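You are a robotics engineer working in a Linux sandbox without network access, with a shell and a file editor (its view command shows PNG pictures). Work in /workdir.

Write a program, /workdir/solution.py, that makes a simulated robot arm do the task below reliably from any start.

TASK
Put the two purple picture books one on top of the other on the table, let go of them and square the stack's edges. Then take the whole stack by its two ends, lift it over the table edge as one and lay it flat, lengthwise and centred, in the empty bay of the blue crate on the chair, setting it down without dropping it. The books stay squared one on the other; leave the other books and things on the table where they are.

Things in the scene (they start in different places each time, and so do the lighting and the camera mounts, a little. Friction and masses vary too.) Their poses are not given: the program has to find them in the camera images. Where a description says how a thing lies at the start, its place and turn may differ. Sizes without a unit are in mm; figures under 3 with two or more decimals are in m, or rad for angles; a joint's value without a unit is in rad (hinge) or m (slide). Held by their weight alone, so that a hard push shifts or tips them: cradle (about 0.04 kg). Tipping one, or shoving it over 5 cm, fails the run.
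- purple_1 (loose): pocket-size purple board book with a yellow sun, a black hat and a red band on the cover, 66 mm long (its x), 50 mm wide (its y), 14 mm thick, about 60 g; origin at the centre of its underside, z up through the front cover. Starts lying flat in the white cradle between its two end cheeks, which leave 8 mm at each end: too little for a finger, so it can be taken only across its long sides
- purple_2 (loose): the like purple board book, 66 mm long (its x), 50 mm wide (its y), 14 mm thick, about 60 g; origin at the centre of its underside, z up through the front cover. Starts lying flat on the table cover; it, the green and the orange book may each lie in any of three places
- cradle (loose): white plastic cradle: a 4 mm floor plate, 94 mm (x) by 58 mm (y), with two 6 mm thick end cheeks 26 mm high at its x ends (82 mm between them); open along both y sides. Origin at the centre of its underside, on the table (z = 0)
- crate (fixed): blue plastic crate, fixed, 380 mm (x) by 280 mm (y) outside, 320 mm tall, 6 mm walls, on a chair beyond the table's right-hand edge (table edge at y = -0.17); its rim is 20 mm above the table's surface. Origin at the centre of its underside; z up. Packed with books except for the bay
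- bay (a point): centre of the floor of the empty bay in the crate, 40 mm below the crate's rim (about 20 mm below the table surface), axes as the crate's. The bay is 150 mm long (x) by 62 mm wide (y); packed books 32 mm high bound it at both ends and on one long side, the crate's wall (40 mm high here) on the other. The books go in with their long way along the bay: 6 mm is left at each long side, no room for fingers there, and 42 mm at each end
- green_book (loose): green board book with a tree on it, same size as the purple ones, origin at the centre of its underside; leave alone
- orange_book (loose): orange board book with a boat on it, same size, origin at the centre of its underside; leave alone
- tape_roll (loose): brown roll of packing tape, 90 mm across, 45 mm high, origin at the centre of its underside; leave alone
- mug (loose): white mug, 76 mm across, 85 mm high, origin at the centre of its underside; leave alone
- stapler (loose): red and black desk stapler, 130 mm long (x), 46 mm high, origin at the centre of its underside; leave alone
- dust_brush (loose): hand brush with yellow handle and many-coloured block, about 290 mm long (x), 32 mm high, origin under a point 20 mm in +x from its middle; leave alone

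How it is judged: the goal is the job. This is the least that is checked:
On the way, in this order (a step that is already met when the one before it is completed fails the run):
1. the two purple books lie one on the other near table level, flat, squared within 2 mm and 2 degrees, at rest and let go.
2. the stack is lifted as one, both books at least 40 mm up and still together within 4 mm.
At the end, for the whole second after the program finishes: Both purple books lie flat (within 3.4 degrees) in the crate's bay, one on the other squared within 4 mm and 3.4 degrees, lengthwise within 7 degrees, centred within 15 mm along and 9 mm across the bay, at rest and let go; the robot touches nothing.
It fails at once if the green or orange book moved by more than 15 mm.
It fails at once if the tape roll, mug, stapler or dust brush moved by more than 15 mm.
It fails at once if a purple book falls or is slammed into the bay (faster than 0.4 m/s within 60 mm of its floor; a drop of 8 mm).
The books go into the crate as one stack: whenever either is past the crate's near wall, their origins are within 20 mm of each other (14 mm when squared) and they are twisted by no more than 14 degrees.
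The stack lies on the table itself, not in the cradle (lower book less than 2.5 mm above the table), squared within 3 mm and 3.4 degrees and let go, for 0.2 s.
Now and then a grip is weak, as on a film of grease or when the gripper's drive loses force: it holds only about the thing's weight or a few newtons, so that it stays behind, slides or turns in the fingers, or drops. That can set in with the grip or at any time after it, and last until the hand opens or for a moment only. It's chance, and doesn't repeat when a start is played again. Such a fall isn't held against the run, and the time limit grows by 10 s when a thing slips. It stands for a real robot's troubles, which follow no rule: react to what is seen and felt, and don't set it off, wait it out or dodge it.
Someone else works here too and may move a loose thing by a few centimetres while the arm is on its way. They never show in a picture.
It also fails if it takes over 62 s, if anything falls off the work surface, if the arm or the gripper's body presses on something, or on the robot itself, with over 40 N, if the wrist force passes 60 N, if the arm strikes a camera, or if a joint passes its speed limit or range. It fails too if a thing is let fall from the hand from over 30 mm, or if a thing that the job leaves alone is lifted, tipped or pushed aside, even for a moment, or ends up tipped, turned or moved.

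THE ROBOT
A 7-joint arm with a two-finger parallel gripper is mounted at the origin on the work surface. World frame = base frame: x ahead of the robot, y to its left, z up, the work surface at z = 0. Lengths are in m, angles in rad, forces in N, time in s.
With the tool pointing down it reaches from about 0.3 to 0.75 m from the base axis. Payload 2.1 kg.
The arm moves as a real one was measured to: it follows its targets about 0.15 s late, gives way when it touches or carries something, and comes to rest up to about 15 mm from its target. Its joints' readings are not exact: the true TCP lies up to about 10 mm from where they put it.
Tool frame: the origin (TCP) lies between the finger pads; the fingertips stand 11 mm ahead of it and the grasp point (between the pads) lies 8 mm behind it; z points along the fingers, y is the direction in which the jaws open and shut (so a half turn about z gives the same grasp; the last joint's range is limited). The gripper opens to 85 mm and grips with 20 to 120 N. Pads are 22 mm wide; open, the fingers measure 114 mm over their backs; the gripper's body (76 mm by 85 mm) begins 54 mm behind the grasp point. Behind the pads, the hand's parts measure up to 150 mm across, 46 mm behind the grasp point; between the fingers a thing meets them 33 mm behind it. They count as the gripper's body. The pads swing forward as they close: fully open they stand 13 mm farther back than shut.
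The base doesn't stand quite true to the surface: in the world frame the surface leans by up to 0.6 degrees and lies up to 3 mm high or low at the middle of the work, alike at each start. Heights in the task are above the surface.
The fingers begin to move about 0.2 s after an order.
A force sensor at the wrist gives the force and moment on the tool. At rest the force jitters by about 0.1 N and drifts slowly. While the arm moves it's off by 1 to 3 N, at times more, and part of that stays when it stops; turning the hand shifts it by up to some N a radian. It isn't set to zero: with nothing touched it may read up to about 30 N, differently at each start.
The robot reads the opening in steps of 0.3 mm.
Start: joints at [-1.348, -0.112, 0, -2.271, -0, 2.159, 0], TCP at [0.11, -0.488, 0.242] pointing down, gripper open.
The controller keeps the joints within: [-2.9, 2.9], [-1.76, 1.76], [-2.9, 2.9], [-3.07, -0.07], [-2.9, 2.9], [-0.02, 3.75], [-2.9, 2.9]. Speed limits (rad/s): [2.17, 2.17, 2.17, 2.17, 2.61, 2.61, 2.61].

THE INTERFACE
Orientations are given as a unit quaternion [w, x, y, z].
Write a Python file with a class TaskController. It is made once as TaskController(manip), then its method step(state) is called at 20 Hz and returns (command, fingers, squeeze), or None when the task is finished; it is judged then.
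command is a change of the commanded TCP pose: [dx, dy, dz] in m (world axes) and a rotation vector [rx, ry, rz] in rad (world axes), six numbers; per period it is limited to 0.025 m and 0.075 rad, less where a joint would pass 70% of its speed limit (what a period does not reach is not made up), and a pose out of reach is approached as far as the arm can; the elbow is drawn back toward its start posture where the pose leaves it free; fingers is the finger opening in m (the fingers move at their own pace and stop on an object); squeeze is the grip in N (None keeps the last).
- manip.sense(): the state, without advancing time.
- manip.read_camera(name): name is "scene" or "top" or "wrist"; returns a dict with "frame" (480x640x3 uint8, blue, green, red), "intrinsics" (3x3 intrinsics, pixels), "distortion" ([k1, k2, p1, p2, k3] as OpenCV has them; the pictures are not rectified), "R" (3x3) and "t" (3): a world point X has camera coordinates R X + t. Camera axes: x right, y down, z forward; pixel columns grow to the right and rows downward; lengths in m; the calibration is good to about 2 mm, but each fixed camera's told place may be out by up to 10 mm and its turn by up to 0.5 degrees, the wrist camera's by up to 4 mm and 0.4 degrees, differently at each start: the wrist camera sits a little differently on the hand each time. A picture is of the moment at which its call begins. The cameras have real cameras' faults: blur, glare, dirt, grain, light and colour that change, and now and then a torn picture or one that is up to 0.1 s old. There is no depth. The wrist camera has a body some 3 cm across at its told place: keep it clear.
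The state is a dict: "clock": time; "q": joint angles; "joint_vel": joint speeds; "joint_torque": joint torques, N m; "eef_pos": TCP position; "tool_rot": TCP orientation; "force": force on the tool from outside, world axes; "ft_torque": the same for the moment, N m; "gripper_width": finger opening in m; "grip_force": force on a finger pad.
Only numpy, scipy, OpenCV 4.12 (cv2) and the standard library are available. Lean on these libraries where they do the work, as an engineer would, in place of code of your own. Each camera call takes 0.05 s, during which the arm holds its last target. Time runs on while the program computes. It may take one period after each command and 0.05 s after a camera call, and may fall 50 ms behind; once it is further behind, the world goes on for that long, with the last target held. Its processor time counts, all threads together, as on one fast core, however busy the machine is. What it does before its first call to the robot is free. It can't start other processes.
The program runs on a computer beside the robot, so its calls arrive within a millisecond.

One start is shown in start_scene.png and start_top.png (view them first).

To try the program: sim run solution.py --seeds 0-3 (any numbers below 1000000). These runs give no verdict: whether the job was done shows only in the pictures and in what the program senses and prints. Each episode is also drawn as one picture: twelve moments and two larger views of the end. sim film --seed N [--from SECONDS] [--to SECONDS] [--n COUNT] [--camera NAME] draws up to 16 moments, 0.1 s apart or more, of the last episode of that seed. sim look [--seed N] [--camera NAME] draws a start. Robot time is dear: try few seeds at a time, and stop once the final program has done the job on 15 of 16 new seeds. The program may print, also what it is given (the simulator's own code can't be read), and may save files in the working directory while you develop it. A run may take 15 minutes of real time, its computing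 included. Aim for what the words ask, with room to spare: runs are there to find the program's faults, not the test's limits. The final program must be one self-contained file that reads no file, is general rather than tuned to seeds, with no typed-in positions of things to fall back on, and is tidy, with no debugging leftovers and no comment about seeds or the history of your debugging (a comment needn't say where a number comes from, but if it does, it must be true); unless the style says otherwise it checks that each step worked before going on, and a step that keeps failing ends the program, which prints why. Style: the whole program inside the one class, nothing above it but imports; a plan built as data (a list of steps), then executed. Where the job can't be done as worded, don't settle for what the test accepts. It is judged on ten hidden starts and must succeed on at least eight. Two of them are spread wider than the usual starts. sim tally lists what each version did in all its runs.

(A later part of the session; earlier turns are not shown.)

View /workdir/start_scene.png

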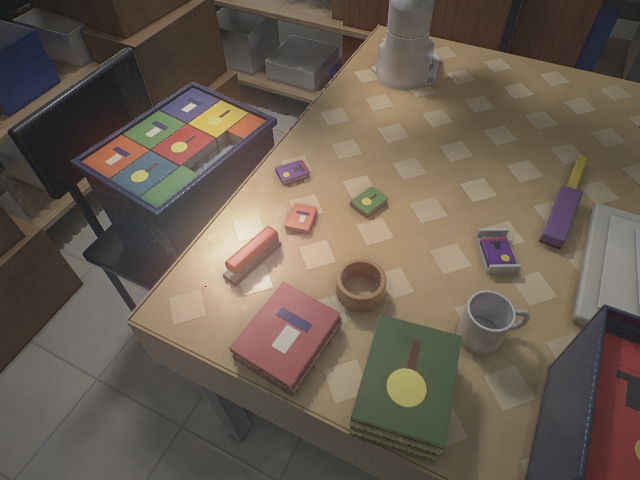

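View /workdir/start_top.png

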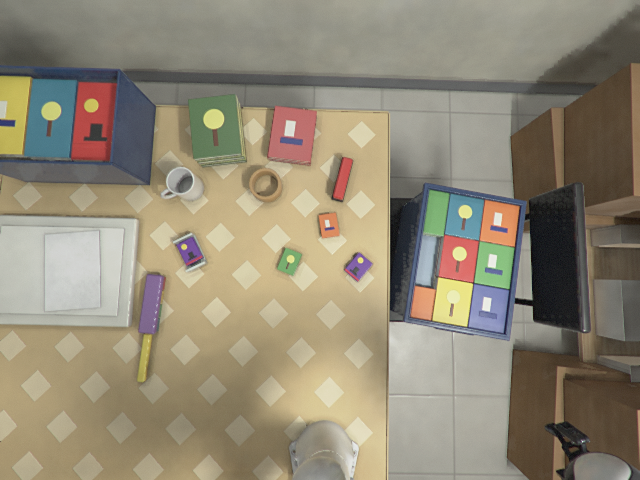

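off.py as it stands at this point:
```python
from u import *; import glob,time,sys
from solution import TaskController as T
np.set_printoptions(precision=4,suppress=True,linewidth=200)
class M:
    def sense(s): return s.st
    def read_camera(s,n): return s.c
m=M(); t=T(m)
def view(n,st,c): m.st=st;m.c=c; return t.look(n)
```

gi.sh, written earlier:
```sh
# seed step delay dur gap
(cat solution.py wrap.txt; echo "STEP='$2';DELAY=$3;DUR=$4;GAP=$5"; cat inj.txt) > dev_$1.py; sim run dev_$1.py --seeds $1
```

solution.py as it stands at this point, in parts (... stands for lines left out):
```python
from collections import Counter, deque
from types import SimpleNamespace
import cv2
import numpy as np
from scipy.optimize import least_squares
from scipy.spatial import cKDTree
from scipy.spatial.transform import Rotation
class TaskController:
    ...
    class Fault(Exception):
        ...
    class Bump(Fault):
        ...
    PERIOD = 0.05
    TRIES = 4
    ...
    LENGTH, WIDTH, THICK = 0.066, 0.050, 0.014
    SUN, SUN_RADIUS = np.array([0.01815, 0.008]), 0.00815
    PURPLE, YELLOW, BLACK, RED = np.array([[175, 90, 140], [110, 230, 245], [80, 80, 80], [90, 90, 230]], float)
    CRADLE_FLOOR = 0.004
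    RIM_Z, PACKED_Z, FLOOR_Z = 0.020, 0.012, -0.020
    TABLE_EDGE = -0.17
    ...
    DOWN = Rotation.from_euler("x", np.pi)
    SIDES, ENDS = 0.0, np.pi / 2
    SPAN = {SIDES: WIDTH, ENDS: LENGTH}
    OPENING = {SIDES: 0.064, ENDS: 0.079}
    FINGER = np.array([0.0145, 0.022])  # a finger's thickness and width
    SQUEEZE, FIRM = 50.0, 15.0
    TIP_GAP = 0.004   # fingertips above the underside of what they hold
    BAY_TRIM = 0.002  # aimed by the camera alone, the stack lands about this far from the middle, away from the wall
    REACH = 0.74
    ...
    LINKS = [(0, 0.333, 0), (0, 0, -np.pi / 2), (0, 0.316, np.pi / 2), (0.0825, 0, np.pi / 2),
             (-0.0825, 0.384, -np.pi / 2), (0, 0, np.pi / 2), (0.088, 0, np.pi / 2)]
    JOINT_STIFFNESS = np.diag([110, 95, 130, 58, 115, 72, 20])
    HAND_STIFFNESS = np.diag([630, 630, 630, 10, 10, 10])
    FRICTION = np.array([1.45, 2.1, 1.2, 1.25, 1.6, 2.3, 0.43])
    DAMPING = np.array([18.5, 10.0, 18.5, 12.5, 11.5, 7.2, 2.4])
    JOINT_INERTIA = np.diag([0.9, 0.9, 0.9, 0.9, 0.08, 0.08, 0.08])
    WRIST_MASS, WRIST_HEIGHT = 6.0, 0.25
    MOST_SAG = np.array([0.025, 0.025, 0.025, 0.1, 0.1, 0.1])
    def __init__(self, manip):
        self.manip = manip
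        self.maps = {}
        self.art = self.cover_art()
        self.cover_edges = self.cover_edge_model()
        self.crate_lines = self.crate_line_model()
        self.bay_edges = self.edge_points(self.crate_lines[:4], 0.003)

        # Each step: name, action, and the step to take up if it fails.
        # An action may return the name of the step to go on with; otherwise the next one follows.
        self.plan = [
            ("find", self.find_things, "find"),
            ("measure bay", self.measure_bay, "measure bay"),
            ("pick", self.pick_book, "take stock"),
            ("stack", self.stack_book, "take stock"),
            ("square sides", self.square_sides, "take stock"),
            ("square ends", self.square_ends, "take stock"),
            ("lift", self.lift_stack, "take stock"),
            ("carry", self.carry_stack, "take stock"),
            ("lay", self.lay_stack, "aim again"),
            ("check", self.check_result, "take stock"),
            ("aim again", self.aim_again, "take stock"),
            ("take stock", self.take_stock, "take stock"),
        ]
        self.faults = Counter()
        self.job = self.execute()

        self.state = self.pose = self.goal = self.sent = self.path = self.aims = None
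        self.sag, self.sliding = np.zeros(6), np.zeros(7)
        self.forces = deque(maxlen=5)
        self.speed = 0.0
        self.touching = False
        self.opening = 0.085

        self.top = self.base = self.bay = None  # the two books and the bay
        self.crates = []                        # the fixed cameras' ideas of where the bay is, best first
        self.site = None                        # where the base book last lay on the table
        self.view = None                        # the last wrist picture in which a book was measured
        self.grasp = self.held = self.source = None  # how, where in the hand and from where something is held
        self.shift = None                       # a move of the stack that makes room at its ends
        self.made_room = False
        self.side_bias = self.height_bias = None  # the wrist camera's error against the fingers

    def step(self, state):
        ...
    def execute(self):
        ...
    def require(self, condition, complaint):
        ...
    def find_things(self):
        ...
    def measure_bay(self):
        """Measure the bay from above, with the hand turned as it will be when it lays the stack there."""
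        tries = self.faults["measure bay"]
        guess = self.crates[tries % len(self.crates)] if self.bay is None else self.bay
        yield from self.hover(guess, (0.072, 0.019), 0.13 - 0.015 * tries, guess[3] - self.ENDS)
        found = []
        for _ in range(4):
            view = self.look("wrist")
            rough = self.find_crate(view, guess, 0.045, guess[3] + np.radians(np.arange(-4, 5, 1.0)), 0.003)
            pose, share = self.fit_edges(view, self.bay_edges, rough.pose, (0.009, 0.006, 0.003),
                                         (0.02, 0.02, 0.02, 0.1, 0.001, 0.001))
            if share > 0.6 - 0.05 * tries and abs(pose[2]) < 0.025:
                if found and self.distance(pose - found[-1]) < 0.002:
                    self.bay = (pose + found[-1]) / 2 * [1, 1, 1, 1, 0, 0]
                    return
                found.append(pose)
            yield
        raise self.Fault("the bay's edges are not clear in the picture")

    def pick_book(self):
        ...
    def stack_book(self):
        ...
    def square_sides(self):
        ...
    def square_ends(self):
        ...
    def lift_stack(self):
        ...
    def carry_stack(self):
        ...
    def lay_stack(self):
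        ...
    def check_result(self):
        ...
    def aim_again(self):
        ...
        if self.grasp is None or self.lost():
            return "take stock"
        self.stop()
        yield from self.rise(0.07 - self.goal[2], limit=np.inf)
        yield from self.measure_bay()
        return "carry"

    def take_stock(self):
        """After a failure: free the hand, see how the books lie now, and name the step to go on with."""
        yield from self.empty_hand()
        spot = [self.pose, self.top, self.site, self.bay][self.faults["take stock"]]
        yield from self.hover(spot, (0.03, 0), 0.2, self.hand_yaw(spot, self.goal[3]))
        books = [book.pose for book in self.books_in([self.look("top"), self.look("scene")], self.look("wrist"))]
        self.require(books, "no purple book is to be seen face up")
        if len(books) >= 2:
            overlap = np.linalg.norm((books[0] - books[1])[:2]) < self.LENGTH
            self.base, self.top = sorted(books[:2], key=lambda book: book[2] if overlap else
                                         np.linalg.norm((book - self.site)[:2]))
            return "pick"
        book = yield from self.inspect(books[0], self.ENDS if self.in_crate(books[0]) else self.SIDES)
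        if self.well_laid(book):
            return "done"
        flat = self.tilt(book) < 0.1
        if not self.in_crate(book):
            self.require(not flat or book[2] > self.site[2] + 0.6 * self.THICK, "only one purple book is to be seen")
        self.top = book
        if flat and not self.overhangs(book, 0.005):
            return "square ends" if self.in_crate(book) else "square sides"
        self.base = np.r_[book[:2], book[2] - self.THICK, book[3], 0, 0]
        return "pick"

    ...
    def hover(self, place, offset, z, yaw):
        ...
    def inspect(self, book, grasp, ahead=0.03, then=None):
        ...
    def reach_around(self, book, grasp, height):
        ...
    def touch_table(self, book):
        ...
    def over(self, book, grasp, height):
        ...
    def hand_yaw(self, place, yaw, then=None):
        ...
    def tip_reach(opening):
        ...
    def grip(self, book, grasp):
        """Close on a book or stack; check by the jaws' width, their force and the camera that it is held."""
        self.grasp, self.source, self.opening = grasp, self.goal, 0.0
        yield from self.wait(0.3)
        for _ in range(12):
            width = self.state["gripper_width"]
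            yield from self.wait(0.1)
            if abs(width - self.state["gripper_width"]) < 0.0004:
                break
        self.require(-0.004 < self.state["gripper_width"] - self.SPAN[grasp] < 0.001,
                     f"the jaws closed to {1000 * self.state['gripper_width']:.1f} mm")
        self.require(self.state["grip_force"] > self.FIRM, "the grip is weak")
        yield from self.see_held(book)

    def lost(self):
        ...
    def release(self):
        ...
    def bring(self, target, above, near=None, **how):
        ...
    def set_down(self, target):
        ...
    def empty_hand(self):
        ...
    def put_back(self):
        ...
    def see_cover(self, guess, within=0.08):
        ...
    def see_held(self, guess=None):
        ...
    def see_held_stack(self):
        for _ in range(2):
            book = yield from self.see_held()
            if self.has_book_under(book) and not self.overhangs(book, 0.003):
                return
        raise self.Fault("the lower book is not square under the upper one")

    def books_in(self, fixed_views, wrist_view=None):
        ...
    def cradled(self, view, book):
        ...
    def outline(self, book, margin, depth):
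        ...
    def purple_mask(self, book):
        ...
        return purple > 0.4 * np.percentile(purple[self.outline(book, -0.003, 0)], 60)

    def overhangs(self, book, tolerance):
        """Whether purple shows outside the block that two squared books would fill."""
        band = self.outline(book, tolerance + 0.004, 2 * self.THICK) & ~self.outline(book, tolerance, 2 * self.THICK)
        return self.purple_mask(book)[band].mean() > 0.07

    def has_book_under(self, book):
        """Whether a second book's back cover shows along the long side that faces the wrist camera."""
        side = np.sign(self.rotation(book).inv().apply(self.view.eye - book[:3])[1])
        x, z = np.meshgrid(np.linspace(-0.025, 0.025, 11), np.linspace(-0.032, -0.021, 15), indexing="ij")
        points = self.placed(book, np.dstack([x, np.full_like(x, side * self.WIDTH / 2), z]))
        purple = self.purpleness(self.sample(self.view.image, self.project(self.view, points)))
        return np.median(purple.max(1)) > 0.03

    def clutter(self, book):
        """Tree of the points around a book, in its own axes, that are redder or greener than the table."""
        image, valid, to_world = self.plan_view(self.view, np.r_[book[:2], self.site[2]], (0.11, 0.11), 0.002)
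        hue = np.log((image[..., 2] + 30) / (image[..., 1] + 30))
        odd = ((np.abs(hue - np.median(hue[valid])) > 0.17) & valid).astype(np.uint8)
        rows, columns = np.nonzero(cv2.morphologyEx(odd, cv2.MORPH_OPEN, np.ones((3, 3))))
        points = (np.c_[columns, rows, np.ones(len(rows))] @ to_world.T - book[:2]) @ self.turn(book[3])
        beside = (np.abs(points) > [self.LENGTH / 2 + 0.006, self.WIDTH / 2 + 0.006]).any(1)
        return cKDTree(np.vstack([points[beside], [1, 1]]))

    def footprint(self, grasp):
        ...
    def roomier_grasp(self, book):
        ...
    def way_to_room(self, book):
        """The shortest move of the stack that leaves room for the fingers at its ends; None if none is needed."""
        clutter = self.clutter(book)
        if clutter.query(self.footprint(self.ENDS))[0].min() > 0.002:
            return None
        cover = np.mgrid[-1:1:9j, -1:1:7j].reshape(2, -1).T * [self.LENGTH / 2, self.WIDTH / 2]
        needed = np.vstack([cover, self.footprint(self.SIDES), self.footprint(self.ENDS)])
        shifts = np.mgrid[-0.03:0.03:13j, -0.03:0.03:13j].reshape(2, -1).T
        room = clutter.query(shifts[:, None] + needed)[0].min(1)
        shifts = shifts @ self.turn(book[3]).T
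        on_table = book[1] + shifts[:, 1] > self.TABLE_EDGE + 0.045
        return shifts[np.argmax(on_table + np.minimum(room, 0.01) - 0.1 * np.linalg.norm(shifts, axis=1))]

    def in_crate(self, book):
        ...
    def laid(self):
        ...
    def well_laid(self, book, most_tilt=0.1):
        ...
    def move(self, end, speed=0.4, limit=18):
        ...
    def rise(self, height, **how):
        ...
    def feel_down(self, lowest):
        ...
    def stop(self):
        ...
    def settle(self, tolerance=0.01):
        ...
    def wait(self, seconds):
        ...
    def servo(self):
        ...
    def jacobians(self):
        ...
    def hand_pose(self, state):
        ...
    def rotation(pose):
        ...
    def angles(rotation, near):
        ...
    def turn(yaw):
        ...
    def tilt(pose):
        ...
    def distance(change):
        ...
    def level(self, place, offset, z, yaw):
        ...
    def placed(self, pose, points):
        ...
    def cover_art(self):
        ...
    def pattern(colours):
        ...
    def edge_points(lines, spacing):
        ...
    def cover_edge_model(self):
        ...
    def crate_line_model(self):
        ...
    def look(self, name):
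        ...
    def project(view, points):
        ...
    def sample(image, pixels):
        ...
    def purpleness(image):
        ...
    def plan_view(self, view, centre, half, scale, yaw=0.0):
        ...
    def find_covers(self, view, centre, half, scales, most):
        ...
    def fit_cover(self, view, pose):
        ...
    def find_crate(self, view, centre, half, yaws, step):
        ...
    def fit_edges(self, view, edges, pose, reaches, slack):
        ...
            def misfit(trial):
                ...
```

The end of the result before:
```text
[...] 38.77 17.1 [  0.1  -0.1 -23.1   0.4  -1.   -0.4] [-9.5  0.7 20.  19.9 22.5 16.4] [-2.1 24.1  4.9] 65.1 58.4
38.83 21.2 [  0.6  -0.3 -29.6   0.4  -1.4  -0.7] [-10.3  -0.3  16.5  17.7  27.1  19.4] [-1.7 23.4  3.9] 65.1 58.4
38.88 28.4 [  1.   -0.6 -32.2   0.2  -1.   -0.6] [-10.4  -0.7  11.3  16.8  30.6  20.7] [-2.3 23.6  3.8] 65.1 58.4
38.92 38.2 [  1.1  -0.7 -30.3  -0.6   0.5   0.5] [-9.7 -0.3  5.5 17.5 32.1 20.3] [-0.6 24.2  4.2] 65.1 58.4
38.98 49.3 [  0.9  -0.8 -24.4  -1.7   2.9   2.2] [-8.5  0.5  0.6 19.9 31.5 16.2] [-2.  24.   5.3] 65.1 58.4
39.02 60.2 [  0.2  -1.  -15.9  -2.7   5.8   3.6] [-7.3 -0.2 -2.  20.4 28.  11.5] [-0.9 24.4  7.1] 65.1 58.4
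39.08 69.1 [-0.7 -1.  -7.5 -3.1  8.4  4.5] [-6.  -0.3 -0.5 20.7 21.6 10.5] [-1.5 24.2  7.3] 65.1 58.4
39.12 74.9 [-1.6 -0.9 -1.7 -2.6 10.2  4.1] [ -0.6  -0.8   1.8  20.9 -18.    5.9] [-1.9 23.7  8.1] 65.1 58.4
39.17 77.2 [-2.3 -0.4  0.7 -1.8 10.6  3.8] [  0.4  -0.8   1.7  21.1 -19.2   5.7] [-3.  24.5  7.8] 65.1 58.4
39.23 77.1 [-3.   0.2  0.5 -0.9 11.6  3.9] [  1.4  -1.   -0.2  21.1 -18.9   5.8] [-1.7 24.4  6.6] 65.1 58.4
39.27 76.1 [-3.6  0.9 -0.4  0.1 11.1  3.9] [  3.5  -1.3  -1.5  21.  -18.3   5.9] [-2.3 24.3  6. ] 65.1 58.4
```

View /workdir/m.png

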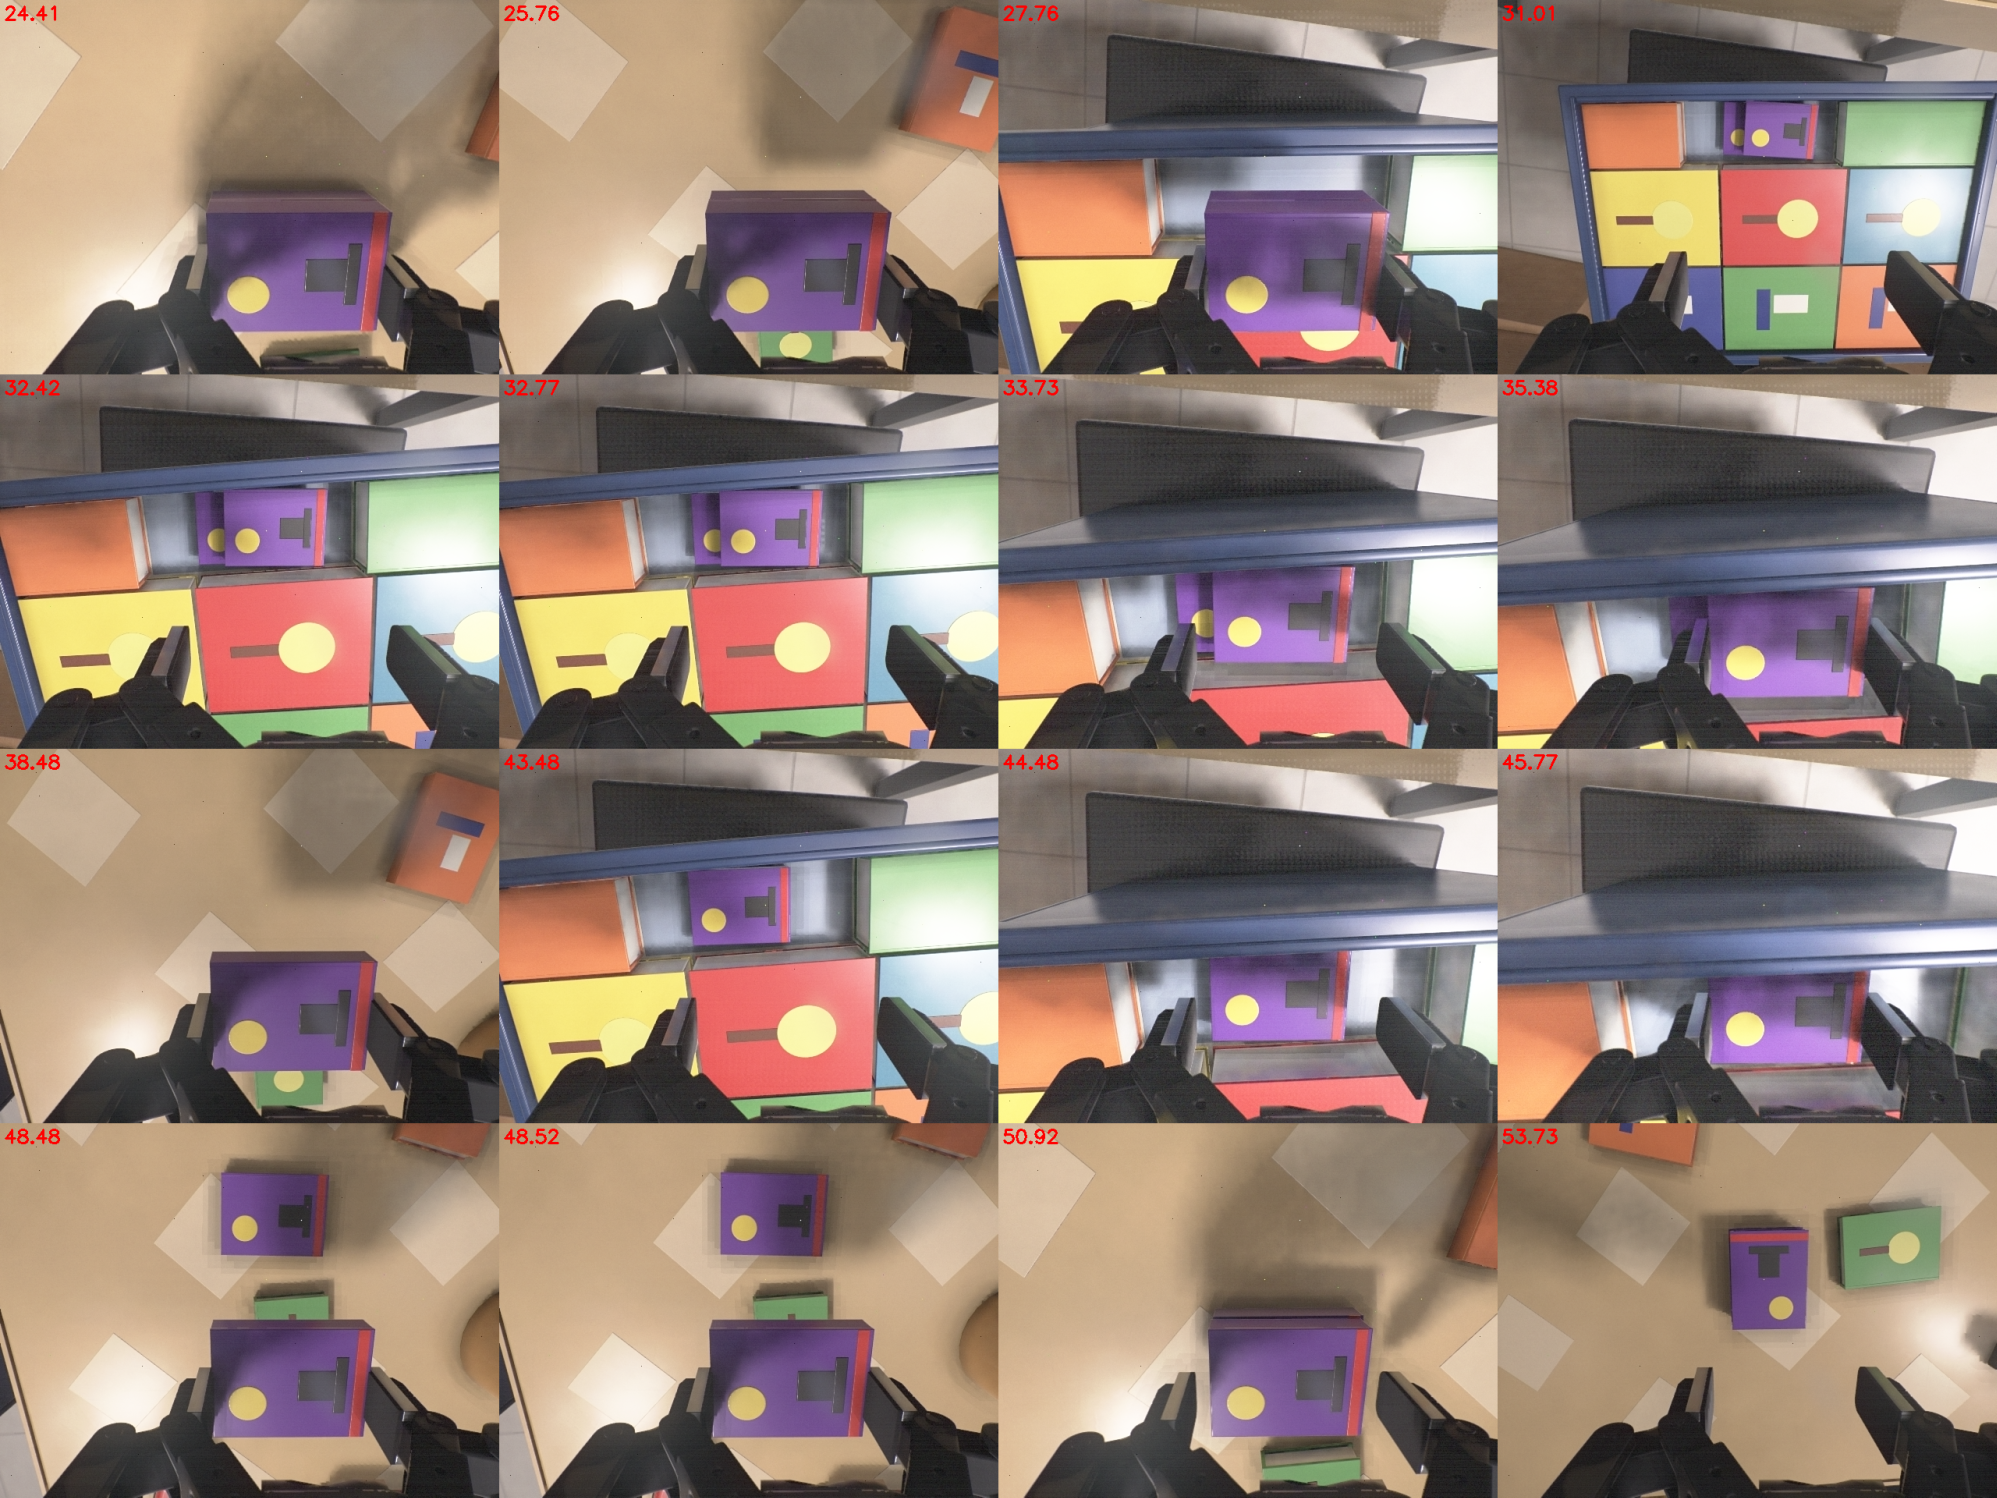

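```bash
cd /workdir; python3 - <<'E'
s=open('solution.py').read()
def rep(a,b,n=1):
    global s
    assert s.count(a)==n,(s.count(a),a); s=s.replace(a,b)
rep('''        self.grasp, self.source, self.opening = grasp, self.goal, 0.0
''','''        self.grasp, self.source, self.opening, self.touching = grasp, self.goal, 0.0, True
''')
rep('''            ("take stock", self.take_stock''','''            ("restack in bay", self.restack_in_bay, "take stock"),
            ("take stock", self.take_stock''')
rep('''    def take_stock(self):''','''    def restack_in_bay(self):
        """The books fell into the bay and slid apart lengthwise: put the upper one back over the lower."""
        target = self.top + np.r_[self.turn(self.top[3]) @ [self.lengthwise_slip(self.top), 0], 0, 0, 0, 0]
        self.top = yield from self.reach_around(self.top, self.ENDS, self.THICK)
        yield from self.grip(self.top, self.ENDS)
        yield from self.rise(0.005)
        yield from self.set_down(target)
        yield from self.release()
        self.top = target
        yield from self.rise(0.045)
        return "square ends"

    def take_stock(self):''')
rep('''        if len(books) >= 2:
            overlap = np.linalg.norm((books[0] - books[1])[:2]) < self.LENGTH
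            self.base, self.top = sorted(books[:2], key=lambda book: book[2] if overlap else
                                         np.linalg.norm((book - self.site)[:2]))
            return "pick"
        book = yield from self.inspect(books[0], self.ENDS if self.in_crate(books[0]) else self.SIDES)
''','''        if len(books) >= 2 and np.linalg.norm((books[0] - books[1])[:2]) > 0.7 * self.WIDTH:
            overlap = np.linalg.norm((books[0] - books[1])[:2]) < self.LENGTH and abs(books[0][2] - books[1][2]) > 0.005
            self.base, self.top = sorted(books[:2], key=lambda book: book[2] if overlap else
                                         np.linalg.norm((book - self.site)[:2]))
            return "pick"
        book = max(books[:2], key=lambda book: book[2])
        book = yield from self.inspect(book, self.ENDS if self.in_crate(book) else self.SIDES)
''')
rep("flat = self.tilt(book) < 0.1\n","flat = self.tilt(book) < 0.12\n")
rep('''        self.base = np.r_[book[:2], book[2] - self.THICK''','''        if flat and self.in_crate(book) and abs(book[2] - self.laid()[2]) < 0.007:
            return "restack in bay"
        self.base = np.r_[book[:2], book[2] - self.THICK''')
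rep('''    def has_book_under''','''    def lengthwise_slip(self, book):
        """How far along its length the book underneath sticks out from under this one."""
        x, y = np.meshgrid(np.arange(-0.07, 0.0701, 0.001), np.linspace(-0.015, 0.015, 9))
        pixels = self.project(self.view, self.placed(book, np.dstack([x, y, np.full_like(x, -self.THICK)])))
        shown = self.purple_mask(book) & ~self.outline(book, 0.001, self.THICK)
        out = x[0, self.sample(shown.astype(np.float32), pixels).mean(0) > 0.25]
        farthest = max(out, key=abs, default=0.0)
        return farthest - np.sign(farthest) * self.LENGTH / 2

    def has_book_under''')
open('solution.py','w').write(s)
E
cat > t7.py <<'E'
from off import *
for f in sorted(glob.glob('old/r*'))[2:]+sorted(glob.glob('d/r*')):
  L,P=pickle.load(open(f,'rb')); ts=np.array([l[0]['clock'] for l in L]); o=[]
  for n,s,c in P[4:]:
    if n!='wrist': continue
    l=L[np.searchsorted(ts,s['clock']+1e-6)-1]; step=l[6]
    if step in('pick','measure bay','take stock') or step=='stack' and s['grip_force']>0: continue
    t.pose=None;v=view(n,s,c); z=s['eef_pos'][2]+.015 if s['grip_force']>0 or l[2][2]<.03 else .03
    cs=t.find_covers(v,np.r_[s['eef_pos'][:2],z],(.09,.09),np.linspace(.88,1.12,7),3)
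    if not cs: o.append(step[:2]+'?');continue
    b,q=t.fit_cover(v,cs[0].pose);t.view=v
    band=t.outline(b,.006,.028)&~t.outline(b,.002,.028);ov=t.purple_mask(b)[band].mean()
    side=np.sign(t.rotation(b).inv().apply(v.eye-b[:3])[1]);x,z=np.meshgrid(np.linspace(-.025,.025,11),np.linspace(-.032,-.021,15),indexing='ij')
    u=np.median(t.purpleness(t.sample(v.image,t.project(v,t.placed(b,np.dstack([x,x*0+side*.025,z]))))).max(1))
    o.append('%s q%.2f o%.2f'%(step[-4:],q,ov)+(' U%.2f'%u if step in('lift','carry') else '')+(' slip%.3f'%t.lengthwise_slip(b) if ov>.05 else ''))
  print(f[-8:-4],' | '.join(o))
L,P=pickle.load(open('d/r1799216376731686820.pkl','rb'))
for n,s,c in P:
  if n=='wrist' and 32<s['clock']<33:
    v=view(n,s,c);t.view=v;cs=t.find_covers(v,np.r_[s['eef_pos'][:2],.015],(.09,.09),np.linspace(.88,1.12,7),3);b,q=t.fit_cover(v,cs[0].pose);print(cs,t.lengthwise_slip(b))
E
python3 t7.py
```

```text
2442 ides q1.00 o0.00 | ides q0.85 o0.00 | ends q1.00 o0.00 | ends q1.00 o0.00 | ends q0.95 o0.00 | lift q1.00 o0.00 U0.13 | lift q0.95 o0.00 U0.13 | arry q0.86 o0.00 U0.09 | lay q0.95 o0.00 | heck q0.99 o0.00
2779 ides q0.99 o0.00 | ides q0.87 o0.00 | ends q1.00 o0.00 | ends q1.00 o0.00 | ends q0.95 o0.00 | lift q1.00 o0.00 U0.27 | lift q0.97 o0.00 U0.28 | arry q0.97 o0.00 U0.29 | lay q0.96 o0.00 | heck q1.00 o0.00
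0759 ides q0.96 o0.00 | ides q0.83 o0.00 | ends q1.00 o0.00 | ends q1.00 o0.00 | ends q0.98 o0.00 | lift q1.00 o0.00 U0.16 | lift q0.98 o0.00 U0.16 | arry q0.98 o0.00 U0.14 | lay q0.88 o0.00 | heck q0.99 o0.00
2609 ides q1.00 o0.00 | ides q0.85 o0.00 | ends q1.00 o0.00 | ends q1.00 o0.00 | ends q0.89 o0.00 | lift q1.00 o0.00 U0.26 | lift q0.88 o0.00 U0.25 | arry q0.90 o0.00 U0.26 | lay q0.86 o0.00 | heck q0.99 o0.00
3886 ides q1.00 o0.00 | ides q0.78 o0.00 | ends q1.00 o0.00 | ends q1.00 o0.00 | ends q0.89 o0.00 | lift q0.98 o0.00 U0.02 | lift q0.88 o0.00 U0.02 | arry q0.89 o0.00 U0.03 | lay q0.82 o0.01 | heck q1.00 o0.00
4310 ides q0.96 o0.00 | ides q0.79 o0.00 | ends q1.00 o0.00 | ends q1.00 o0.00 | ends q0.96 o0.00 | lift q1.00 o0.00 U0.11 | lift q0.96 o0.00 U0.11 | arry q0.96 o0.00 U0.10 | lay q0.81 o0.00 | heck q1.00 o0.00
6688 ides q0.94 o0.00 | ides q0.86 o0.00 | ends q1.00 o0.00 | ends q1.00 o0.00 | ends q0.93 o0.00 | lift q0.98 o0.00 U0.11 | lift q0.93 o0.00 U0.09 | arry q0.93 o0.00 U0.04 | lay q0.79 o0.00 | heck q0.97 o0.00
7978 ides q0.97 o0.00 | ides q0.77 o0.00 | ends q1.00 o0.00 | ends q1.00 o0.00 | ends q0.83 o0.00 | lift q0.85 o0.00 U0.26 | lift q0.77 o0.00 U0.26 | arry q0.78 o0.00 U0.27 | lay q0.70 o0.00 | heck q1.00 o0.00
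4178 ides q0.98 o0.00 | ides q0.89 o0.00 | ends q1.00 o0.00 | ends q0.98 o0.00 | ends q0.95 o0.00 | lift q1.00 o0.00 U0.24 | lift q0.95 o0.00 U0.25 | arry q0.94 o0.00 U0.25 | lay q0.91 o0.00 | lay q1.00 o0.01 | heck q1.00 o0.00
1458 ides q0.96 o0.00 | ides q0.79 o0.00 | ends q1.00 o0.00 | ends q1.00 o0.00 | ends q0.98 o0.00 | lift q1.00 o0.00 U0.11 | lift q0.98 o0.00 U0.11 | arry q0.98 o0.00 U0.08 | lay q0.81 o0.00 | lay q0.99 o0.00 | heck q1.00 o0.00
6213 ides q1.00 o0.00 | ides q0.88 o0.00 | ends q1.00 o0.00 | ends q0.98 o0.00 | ends q0.89 o0.00 | lift q0.94 o0.00 U0.14 | lift q0.90 o0.00 U0.15 | arry q0.89 o0.00 U0.10 | lay q0.74 o0.00 | lay q0.92 o0.00 | heck q1.00 o0.00
5271 ides q1.00 o0.00 | ides q0.83 o0.00 | ends q0.99 o0.00 | ends q1.00 o0.00 | ends q0.96 o0.00 | lift q0.95 o0.00 U0.23 | lift q0.95 o0.00 U0.21 | arry q0.95 o0.00 U0.24 | lay q0.87 o0.00 | lay q1.00 o0.00 | heck q1.00 o0.00
8730 ides q0.98 o0.00 | ides q0.75 o0.00 | ends q0.99 o0.00 | ends q1.00 o0.00 | ends q0.92 o0.00 | lift q0.98 o0.00 U0.11 | lift q0.94 o0.00 U0.09 | arry q0.95 o0.00 U0.09 | lay q0.82 o0.00 | heck q0.98 o0.00 | heck q1.00 o0.00
6456 ides q0.98 o0.00 | ides q0.80 o0.01 | ends q1.00 o0.00 | ends q1.00 o0.00 | ends q0.93 o0.00 | lift q1.00 o0.00 U0.16 | lift q0.95 o0.00 U0.17 | arry q0.95 o0.00 U0.18 | ides q0.93 o0.10 slip0.000 | ides q0.87 o0.09 slip0.000 | ides q0.91 o0.00 | ends q1.00 o0.03 | ends q1.00 o0.03 | ends q0.97 o0.00 | lift q1.00 o0.00 U0.17 | lift q0.96 o0.00 U0.17 | arry q0.98 o0.00 U0.19 | lay q0.96 o0.00 | heck q0.94 o0.00 | heck q1.00 o0.00
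6820 ides q0.97 o0.00 | ides q0.86 o0.00 | ends q1.00 o0.00 | ends q0.99 o0.00 | ends q0.83 o0.00 | lift q0.95 o0.00 U0.04 | lift q0.86 o0.00 U0.05 | arry q0.83 o0.00 U0.04 | lay q0.95 o0.00 | ides q0.98 o0.00 | ides q1.00 o0.00 | ides q0.99 o0.00 | ides q0.84 o0.00 | ends q1.00 o0.00 | ends q1.00 o0.00
[namespace(pose=array([ 0.5512, -0.3145,  0.015 , -3.0543,  0.    ,  0.    ]), match=np.float64(0.904834269836776)), namespace(pose=array([ 0.5236, -0.346 , -0.0151,  1.9199,  0.    ,  0.    ]), match=np.float64(0.4667229035256718))] 0.0190000000000001
[namespace(pose=array([ 0.5512, -0.3143,  0.015 , -3.0543,  0.    ,  0.    ]), match=np.float64(0.904200093491914)), namespace(pose=array([ 0.5235, -0.3459, -0.0153,  1.9199,  0.    ,  0.    ]), match=np.float64(0.46544740069283363))] 0.0200000000000001
```

```bash
cd /workdir; cat > t8.py <<'E'
from off import *
ims=[]
for f in sorted(glob.glob('old/r*'))[2:]+sorted(glob.glob('d/r*')):
  L,P=pickle.load(open(f,'rb')); ts=np.array([l[0]['clock'] for l in L]); o=[]
  for n,s,c in P[4:]:
    if n!='wrist' or s['gripper_width']<.06 or s['grip_force']==0 or s['eef_pos'][2]<.05: continue
    t.pose=None;v=view(n,s,c)
    cs=t.find_covers(v,s['eef_pos']+[0,0,.015],(.06,.06),np.linspace(.88,1.12,7),3)
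    if not cs: continue
    b,q=t.fit_cover(v,cs[0].pose)
    side=np.sign(t.rotation(b).inv().apply(v.eye-b[:3])[1]);x,z=np.meshgrid(np.linspace(-.025,.025,21),-np.arange(.020,.0501,.001),indexing='ij')
    u=np.median(t.purpleness(t.sample(v.image,t.project(v,t.placed(b,np.dstack([x,x*0+side*.025,z]))))),axis=0)
    print(f[-8:-4],'%.1f'%s['clock'],np.round(u[::2]*100).astype(int),'contrast %.2f'%(u[2:13].max()-np.median(u[18:])),'null %.2f'%(u[18:].max()-np.median(u[18:])))
    if u.max()<.06: ims.append(cv2.resize(c['frame'][180:340,230:530],None,fx=2,fy=2))
cv2.imwrite('m.png',np.vstack([np.hstack(ims[:3]),np.hstack(ims[3:6])]))
E
python3 t8.py
```

View /workdir/m.png

```text
2442 26.5 [-12  -9   1   9   0 -11 -17 -19 -20 -20 -20 -20 -19 -19 -19 -19] contrast 0.29 null 0.00
2442 28.4 [-3 -1  7 12  8  2 -3 -4 -4 -4 -4 -4 -4 -3 -3 -3] contrast 0.16 null 0.00
2779 25.9 [ 28  28  28  27  14  -5 -16 -20 -21 -21 -21 -21 -21 -21 -21 -21] contrast 0.49 null 0.00
2779 28.0 [29 29 29 26 20  9  1 -3 -3 -3 -3 -3 -3 -3 -3 -3] contrast 0.32 null 0.00
0759 26.6 [ 14  13  13  14   8  -5 -13 -15 -16 -16 -16 -16 -16 -16 -16 -16] contrast 0.30 null 0.00
0759 28.7 [29 29 28 23 13  3 -4 -6 -6 -6 -6 -6 -6 -6 -6 -6] contrast 0.35 null 0.00
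2609 26.7 [ 25  26  25  24  11  -5 -14 -16 -17 -17 -17 -17 -17 -17 -17 -17] contrast 0.43 null 0.00
2609 28.2 [33 34 32 27 15  4 -2 -3 -4 -4 -4 -3 -4 -4 -4 -4] contrast 0.37 null 0.00
3886 24.2 [-7 -5  0  3  1 -2 -6 -7 -8 -8 -8 -8 -8 -8 -8 -8] contrast 0.11 null 0.00
3886 26.3 [ -3  -3   1   4  -1  -8 -12 -14 -15 -15 -15 -15 -15 -15 -15 -15] contrast 0.19 null 0.00
4310 23.5 [ 10  10   9   6  -1  -9 -14 -16 -16 -16 -16 -16 -16 -16 -16 -16] contrast 0.26 null 0.00
4310 25.4 [17 16 15 13  5 -2 -6 -7 -8 -7 -7 -7 -7 -7 -7 -7] contrast 0.24 null 0.00
6688 22.0 [-13  -8  -1   4  -5 -13 -18 -19 -19 -19 -18 -18 -17 -17 -17 -16] contrast 0.21 null 0.01
6688 24.1 [-6 -2  7 14  4 -3 -7 -8 -9 -9 -9 -9 -9 -9 -9 -9] contrast 0.23 null 0.00
7978 29.0 [ 27  27  26  16  -4 -14 -17 -17 -18 -18 -18 -18 -18 -18 -17 -17] contrast 0.45 null 0.00
7978 30.8 [36 36 32 21  8  1 -2 -2 -2 -2 -2 -1 -1 -1 -1 -1] contrast 0.37 null 0.00
4178 24.8 [ 25  25  25  23   7  -8 -15 -18 -19 -19 -19 -19 -19 -19 -19 -19] contrast 0.44 null 0.00
4178 27.5 [30 30 29 23 12  2 -2 -4 -4 -5 -4 -4 -4 -4 -4 -4] contrast 0.34 null 0.00
1458 25.4 [  7   8   7   3  -3  -8 -12 -14 -14 -13 -13 -13 -13 -13 -13 -13] contrast 0.21 null 0.00
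1458 26.9 [14 13 12  8  0 -5 -7 -9 -9 -9 -9 -9 -9 -9 -9 -9] contrast 0.22 null 0.00
6213 24.2 [ -8  -6   1  10   1  -9 -14 -17 -17 -17 -17 -17 -17 -17 -17 -17] contrast 0.28 null 0.00
6213 25.4 [-8 -6  2 15  8  0 -3 -4 -4 -4 -4 -4 -4 -4 -4 -4] contrast 0.19 null 0.00
5271 24.3 [ 24  24  24  22   9  -4 -11 -13 -14 -14 -14 -14 -14 -14 -15 -15] contrast 0.38 null 0.00
5271 26.2 [28 29 28 22 11  1 -3 -4 -4 -4 -4 -4 -4 -4 -4 -4] contrast 0.33 null 0.00
8730 31.9 [ -8  -6  -1   7   3  -6 -13 -16 -16 -17 -17 -17 -17 -17 -17 -17] contrast 0.24 null 0.00
8730 34.5 [-2 -3  2 11 11  2 -3 -5 -6 -6 -6 -6 -6 -6 -6 -6] contrast 0.20 null 0.00
6456 25.4 [ -6  -5   3  16  15   0  -8 -12 -13 -13 -13 -13 -13 -13 -13 -13] contrast 0.30 null 0.00
6456 39.4 [ -5  -2   9  17   4  -7 -13 -16 -18 -18 -18 -18 -18 -18 -18 -18] contrast 0.35 null 0.00
6456 41.2 [ 1  3 11 14  8  2 -3 -5 -5 -5 -5 -5 -5 -5 -5 -5] contrast 0.19 null 0.00
6820 25.8 [  3   4   3   0  -7 -12 -15 -16 -16 -16 -16 -16 -16 -16 -17 -17] contrast 0.20 null 0.00
6820 27.8 [21 20 19 17  8  1 -1 -2 -2 -2 -2 -2 -2 -2 -2 -2] contrast 0.22 null 0.00
6820 38.5 [-16 -16 -16 -16 -16 -16 -16 -17 -17 -16 -16 -16 -16 -17 -17 -17] contrast 0.00 null 0.00
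6820 48.5 [-24 -24 -24 -25 -26 -25 -26 -26 -26 -26 -26 -26 -26 -25 -24 -23] contrast 0.01 null 0.03
6820 48.5 [-24 -25 -25 -25 -26 -25 -25 -26 -26 -26 -26 -26 -25 -25 -25 -24] contrast 0.00 null 0.02
```

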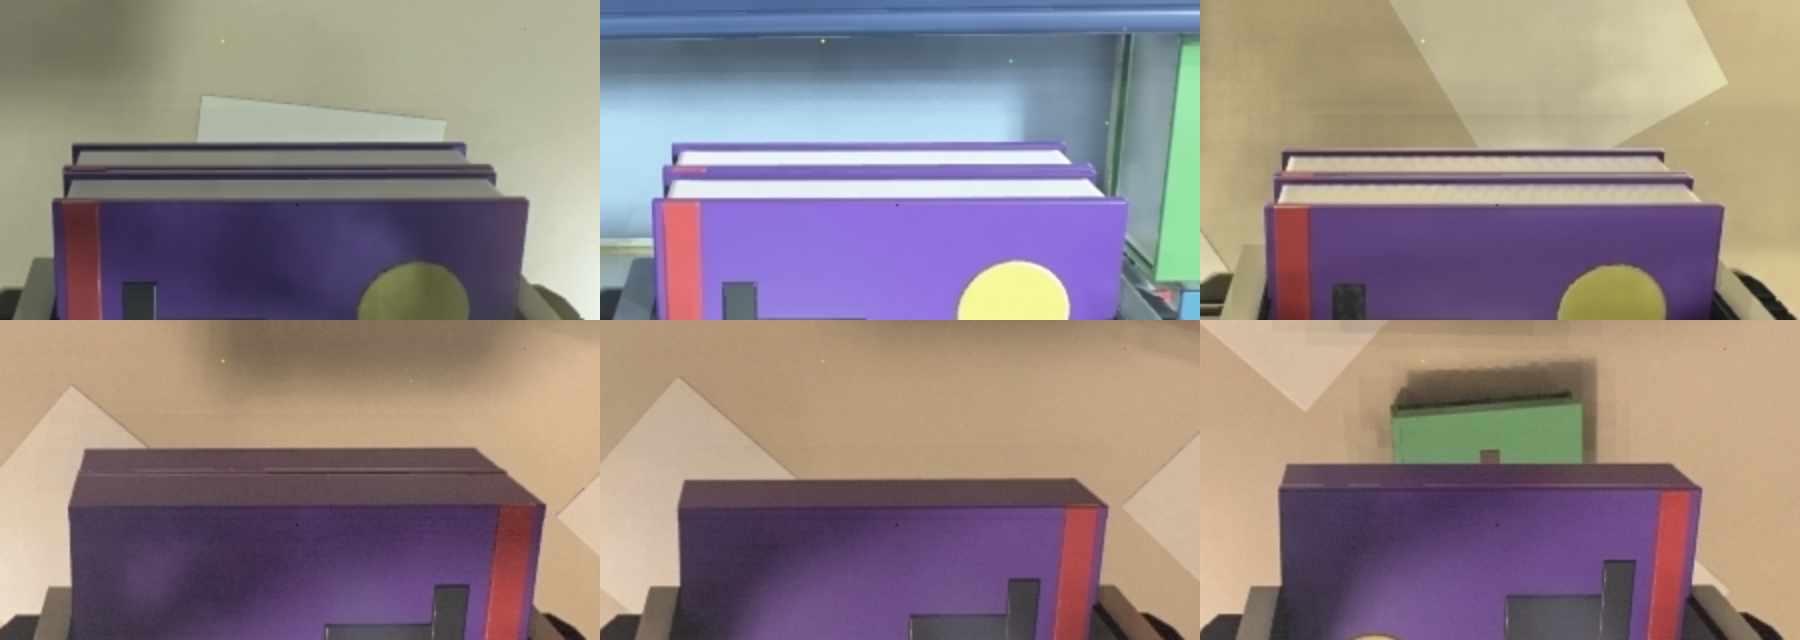

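```bash
cd /workdir; python3 - <<'E'
s=open('solution.py').read()
def rep(a,b,n=1):
    global s
    assert s.count(a)==n,(s.count(a),a); s=s.replace(a,b)
def between(a,b,new):
    global s
    i=s.index(a);j=s.index(b,i);s=s[:i]+new+s[j:]
between('    def has_book_under','    def clutter','''    def has_book_under(self, book):
        """Whether a second book's lower edge stands out from the background on the side facing the camera."""
        side = np.sign(self.rotation(book).inv().apply(self.view.eye - book[:3])[1])
        depths = np.arange(0.022, 0.05, 0.001)
        x, z = np.meshgrid(np.linspace(-0.025, 0.025, 21), -depths)
        points = self.placed(book, np.dstack([x, np.full_like(x, side * self.WIDTH / 2), z]))
        colours = np.log(np.median(self.sample(self.view.image, self.project(self.view, points)), axis=1) + 25)
        background = np.median(colours[depths > 0.038], axis=0)
        return np.linalg.norm(colours[depths < 0.032] - background, axis=1).max() > 0.15

''')
rep("if self.has_book_under(book) and not self.overhangs(book, 0.003):","if self.has_book_under(book) and not (self.in_crate(book) and self.overhangs(book, 0.003)):")
open('solution.py','w').write(s)
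E
sed -i "s/^    print(f\[-8.*/    cc=np.log(np.median(t.sample(v.image,t.project(v,t.placed(b,np.dstack([x,x*0+side*.025,z])))),axis=0)+25);print('%.2f'%np.linalg.norm(cc[2:12]-np.median(cc[19:],0),axis=1).max(),end=' ')/" t8.py; python3 t8.py; echo; mv d/r* old/
sh gi.sh 14 lay 0 0.3 0.002; sh gi.sh 15 lift 0 0.5 0.002
sed 's/.min() > 0.002:$/.min() > 0.035:/; s/np.minimum(room, 0.01)/np.minimum(room, 0.04)/' solution.py | cat - wrap.txt > dev_r.py; sim run dev_r.py --seeds 16
```

```text
0.72 1.12 0.48 0.47 0.58 0.59 0.50 0.51 1.53 0.64 0.36 0.82 1.03 1.53 0.51 0.41 0.55 0.46 0.73 1.22 1.33 1.44 0.49 0.35 1.30 1.52 0.87 0.85 1.14 0.92 1.18 0.01 0.01 0.02 
seed 14: ran (33.17 s, 0.22 s of it while the program computed)
  peaks (forces smoothed over 0.04 s; joint_speed as a share of its limit): {'wrist_N': 12.03, 'joint_speed': 0.51}
  printed:
    28.7 s: step 'lay' failed: the load slipped out of the fingers
    31.8 s: the stack lies in the bay.
    find@0.0 measure bay@0.1 pick@2.7 [w48.7 [ 2.6  1.2  2.2 -2.  -0.   0. ]] stack@11.1 [down True [-0.5  0.1 -2.6]] square sides@16.1 [w49.0 [ 1.2  0.9 14.7  4.9 -0.   0. ]] square ends@18.2 [w65.1 [   -3.2     1.     19.9 -1567.7     0.     -0. ]] lift@23.8 [w65.1 [   -2.7     1.     19.1 -1567.      0.     -0. ]] carry@25.2 lay@27.2 <<drop 27.2>> aim again@28.7 take stock@28.7 [FINAL [  1.5   2.8   0.2  12.8  -8.6 -25.7]]
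    bias 0.001172957764743007 -0.0014849147922499674 minshare 0.83 d/r1799216547301389427.pkl
seed 14 drawn, picture: /workdir/pics/film_19_14.png
1 run
seed 15: stopped at 62.00 s: out of time (62.0 s, 0.27 s of it while the program computed)
  peaks (forces smoothed over 0.04 s; joint_speed as a share of its limit): {'wrist_N': 10.38, 'joint_speed': 0.49}
  printed:
    24.3 s: step 'lift' failed: the book is not seen where it should be
    47.4 s: step 'check' failed: the stack was disturbed as the hand left it
    find@0.0 measure bay@0.1 pick@2.8 [w48.7 [-0.1 -3.7  5.3 -6.2 -0.  -0. ]] stack@10.9 [down True [ 0.2  0.4 -0.2]] square sides@14.9 [w49.0 [-2.6 -3.7 17.1  0.4 -0.  -0. ]] square ends@16.9 [w65.1 [   -2.5    -3.6    21.1 -1565.4     0.     -0. ]] lift@22.6 [w65.1 [   -2.5    -3.5    20.3 -1564.3     0.     -0. ]] <<drop 23.1>> take stock@24.3 [FINAL [ -74.8  418.8   19.9 -294.5    6.   -15.4]] square sides@28.2 [w49.2 [-0.7 -3.8 18.9  0.5 -0.   0. ]] square ends@31.5 [w65.1 [   -2.5    -3.5    20.9 -1570.4     0.     -0. ]] lift@37.2 [w65.1 [   -2.4    -3.5    20.  -1570.5     0.     -0. ]] carry@38.6 lay@42.7 [down True [-0.1  0.1  3.1]] check@45.9 [FINAL [  0.4   2.6   2.9  -8.8  -0.3 -17.9]] [FINAL [  0.9   0.5   2.7 -10.1  11.3 -24.3]] take stock@47.4 [FINAL [  0.8   0.5   2.9 -11.6  24.4 -39.4]] restack in bay@49.5 [w64.2 [   -1.4    -3.9     5.7 -1562.2    -0.      0. ]] [down True [ 0.6  2.5 -0.7]] square ends@53.6 [w65.1 [   -1.2    -3.7    21.  -1565.3    -0.      0. ]] lift@58.6 [w65.1 [   -1.1    -3.7    20.6 -1564.7    -0.      0. ]] carry@60.0
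    bias -0.0036928638708098927 -0.002885781107069353 minshare 0.78 d/r1799216647324383538.pkl
seed 15 drawn, picture: /workdir/pics/film_20_15.png
1 run
seed 16: ran (28.82 s, 0.42 s of it while the program computed)
  peaks (forces smoothed over 0.04 s; joint_speed as a share of its limit): {'wrist_N': 10.12, 'joint_speed': 0.4}; upsets: ['purple_2 was moved 20 mm at 3.9 s']
  printed:
    15.8 s: step 'stack' failed: the book does not lie flat on the other
    18.5 s: step 'take stock' failed: only one purple book is to be seen
    21.0 s: step 'take stock' failed: only one purple book is to be seen
    23.4 s: step 'take stock' failed: only one purple book is to be seen
    27.4 s: step 'take stock' failed: only one purple book is to be seen
    Giving up: step 'take stock' failed 4 times, last because only one purple book is to be seen.
    find@0.0 measure bay@0.1 pick@2.6 [w48.4 [ 0.4 -0.7  4.5 -2.1 -0.  -0. ]] stack@10.8 [down False [  0.1  -0.1 -10.4]] take stock@15.8 [FINAL [ -54.8  321.3   21.1 -387.7   -6.2  -16. ]] take stock@18.5 [FINAL [ -54.8  321.2   21.4 -385.9    2.2  -16.6]] take stock@21.0 [FINAL [ -54.8  321.2   21.1 -386.2   -5.9  -11.1]] take stock@23.4 [FINAL [ -55.   321.2   21.8 -386.1    0.3  -14.7]]
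    bias -0.0007031221826996868 -0.002559295910963817 minshare 0.65 d/r1799216687081599059.pkl
seed 16 drawn, picture: /workdir/pics/film_21_16.png
1 run
```

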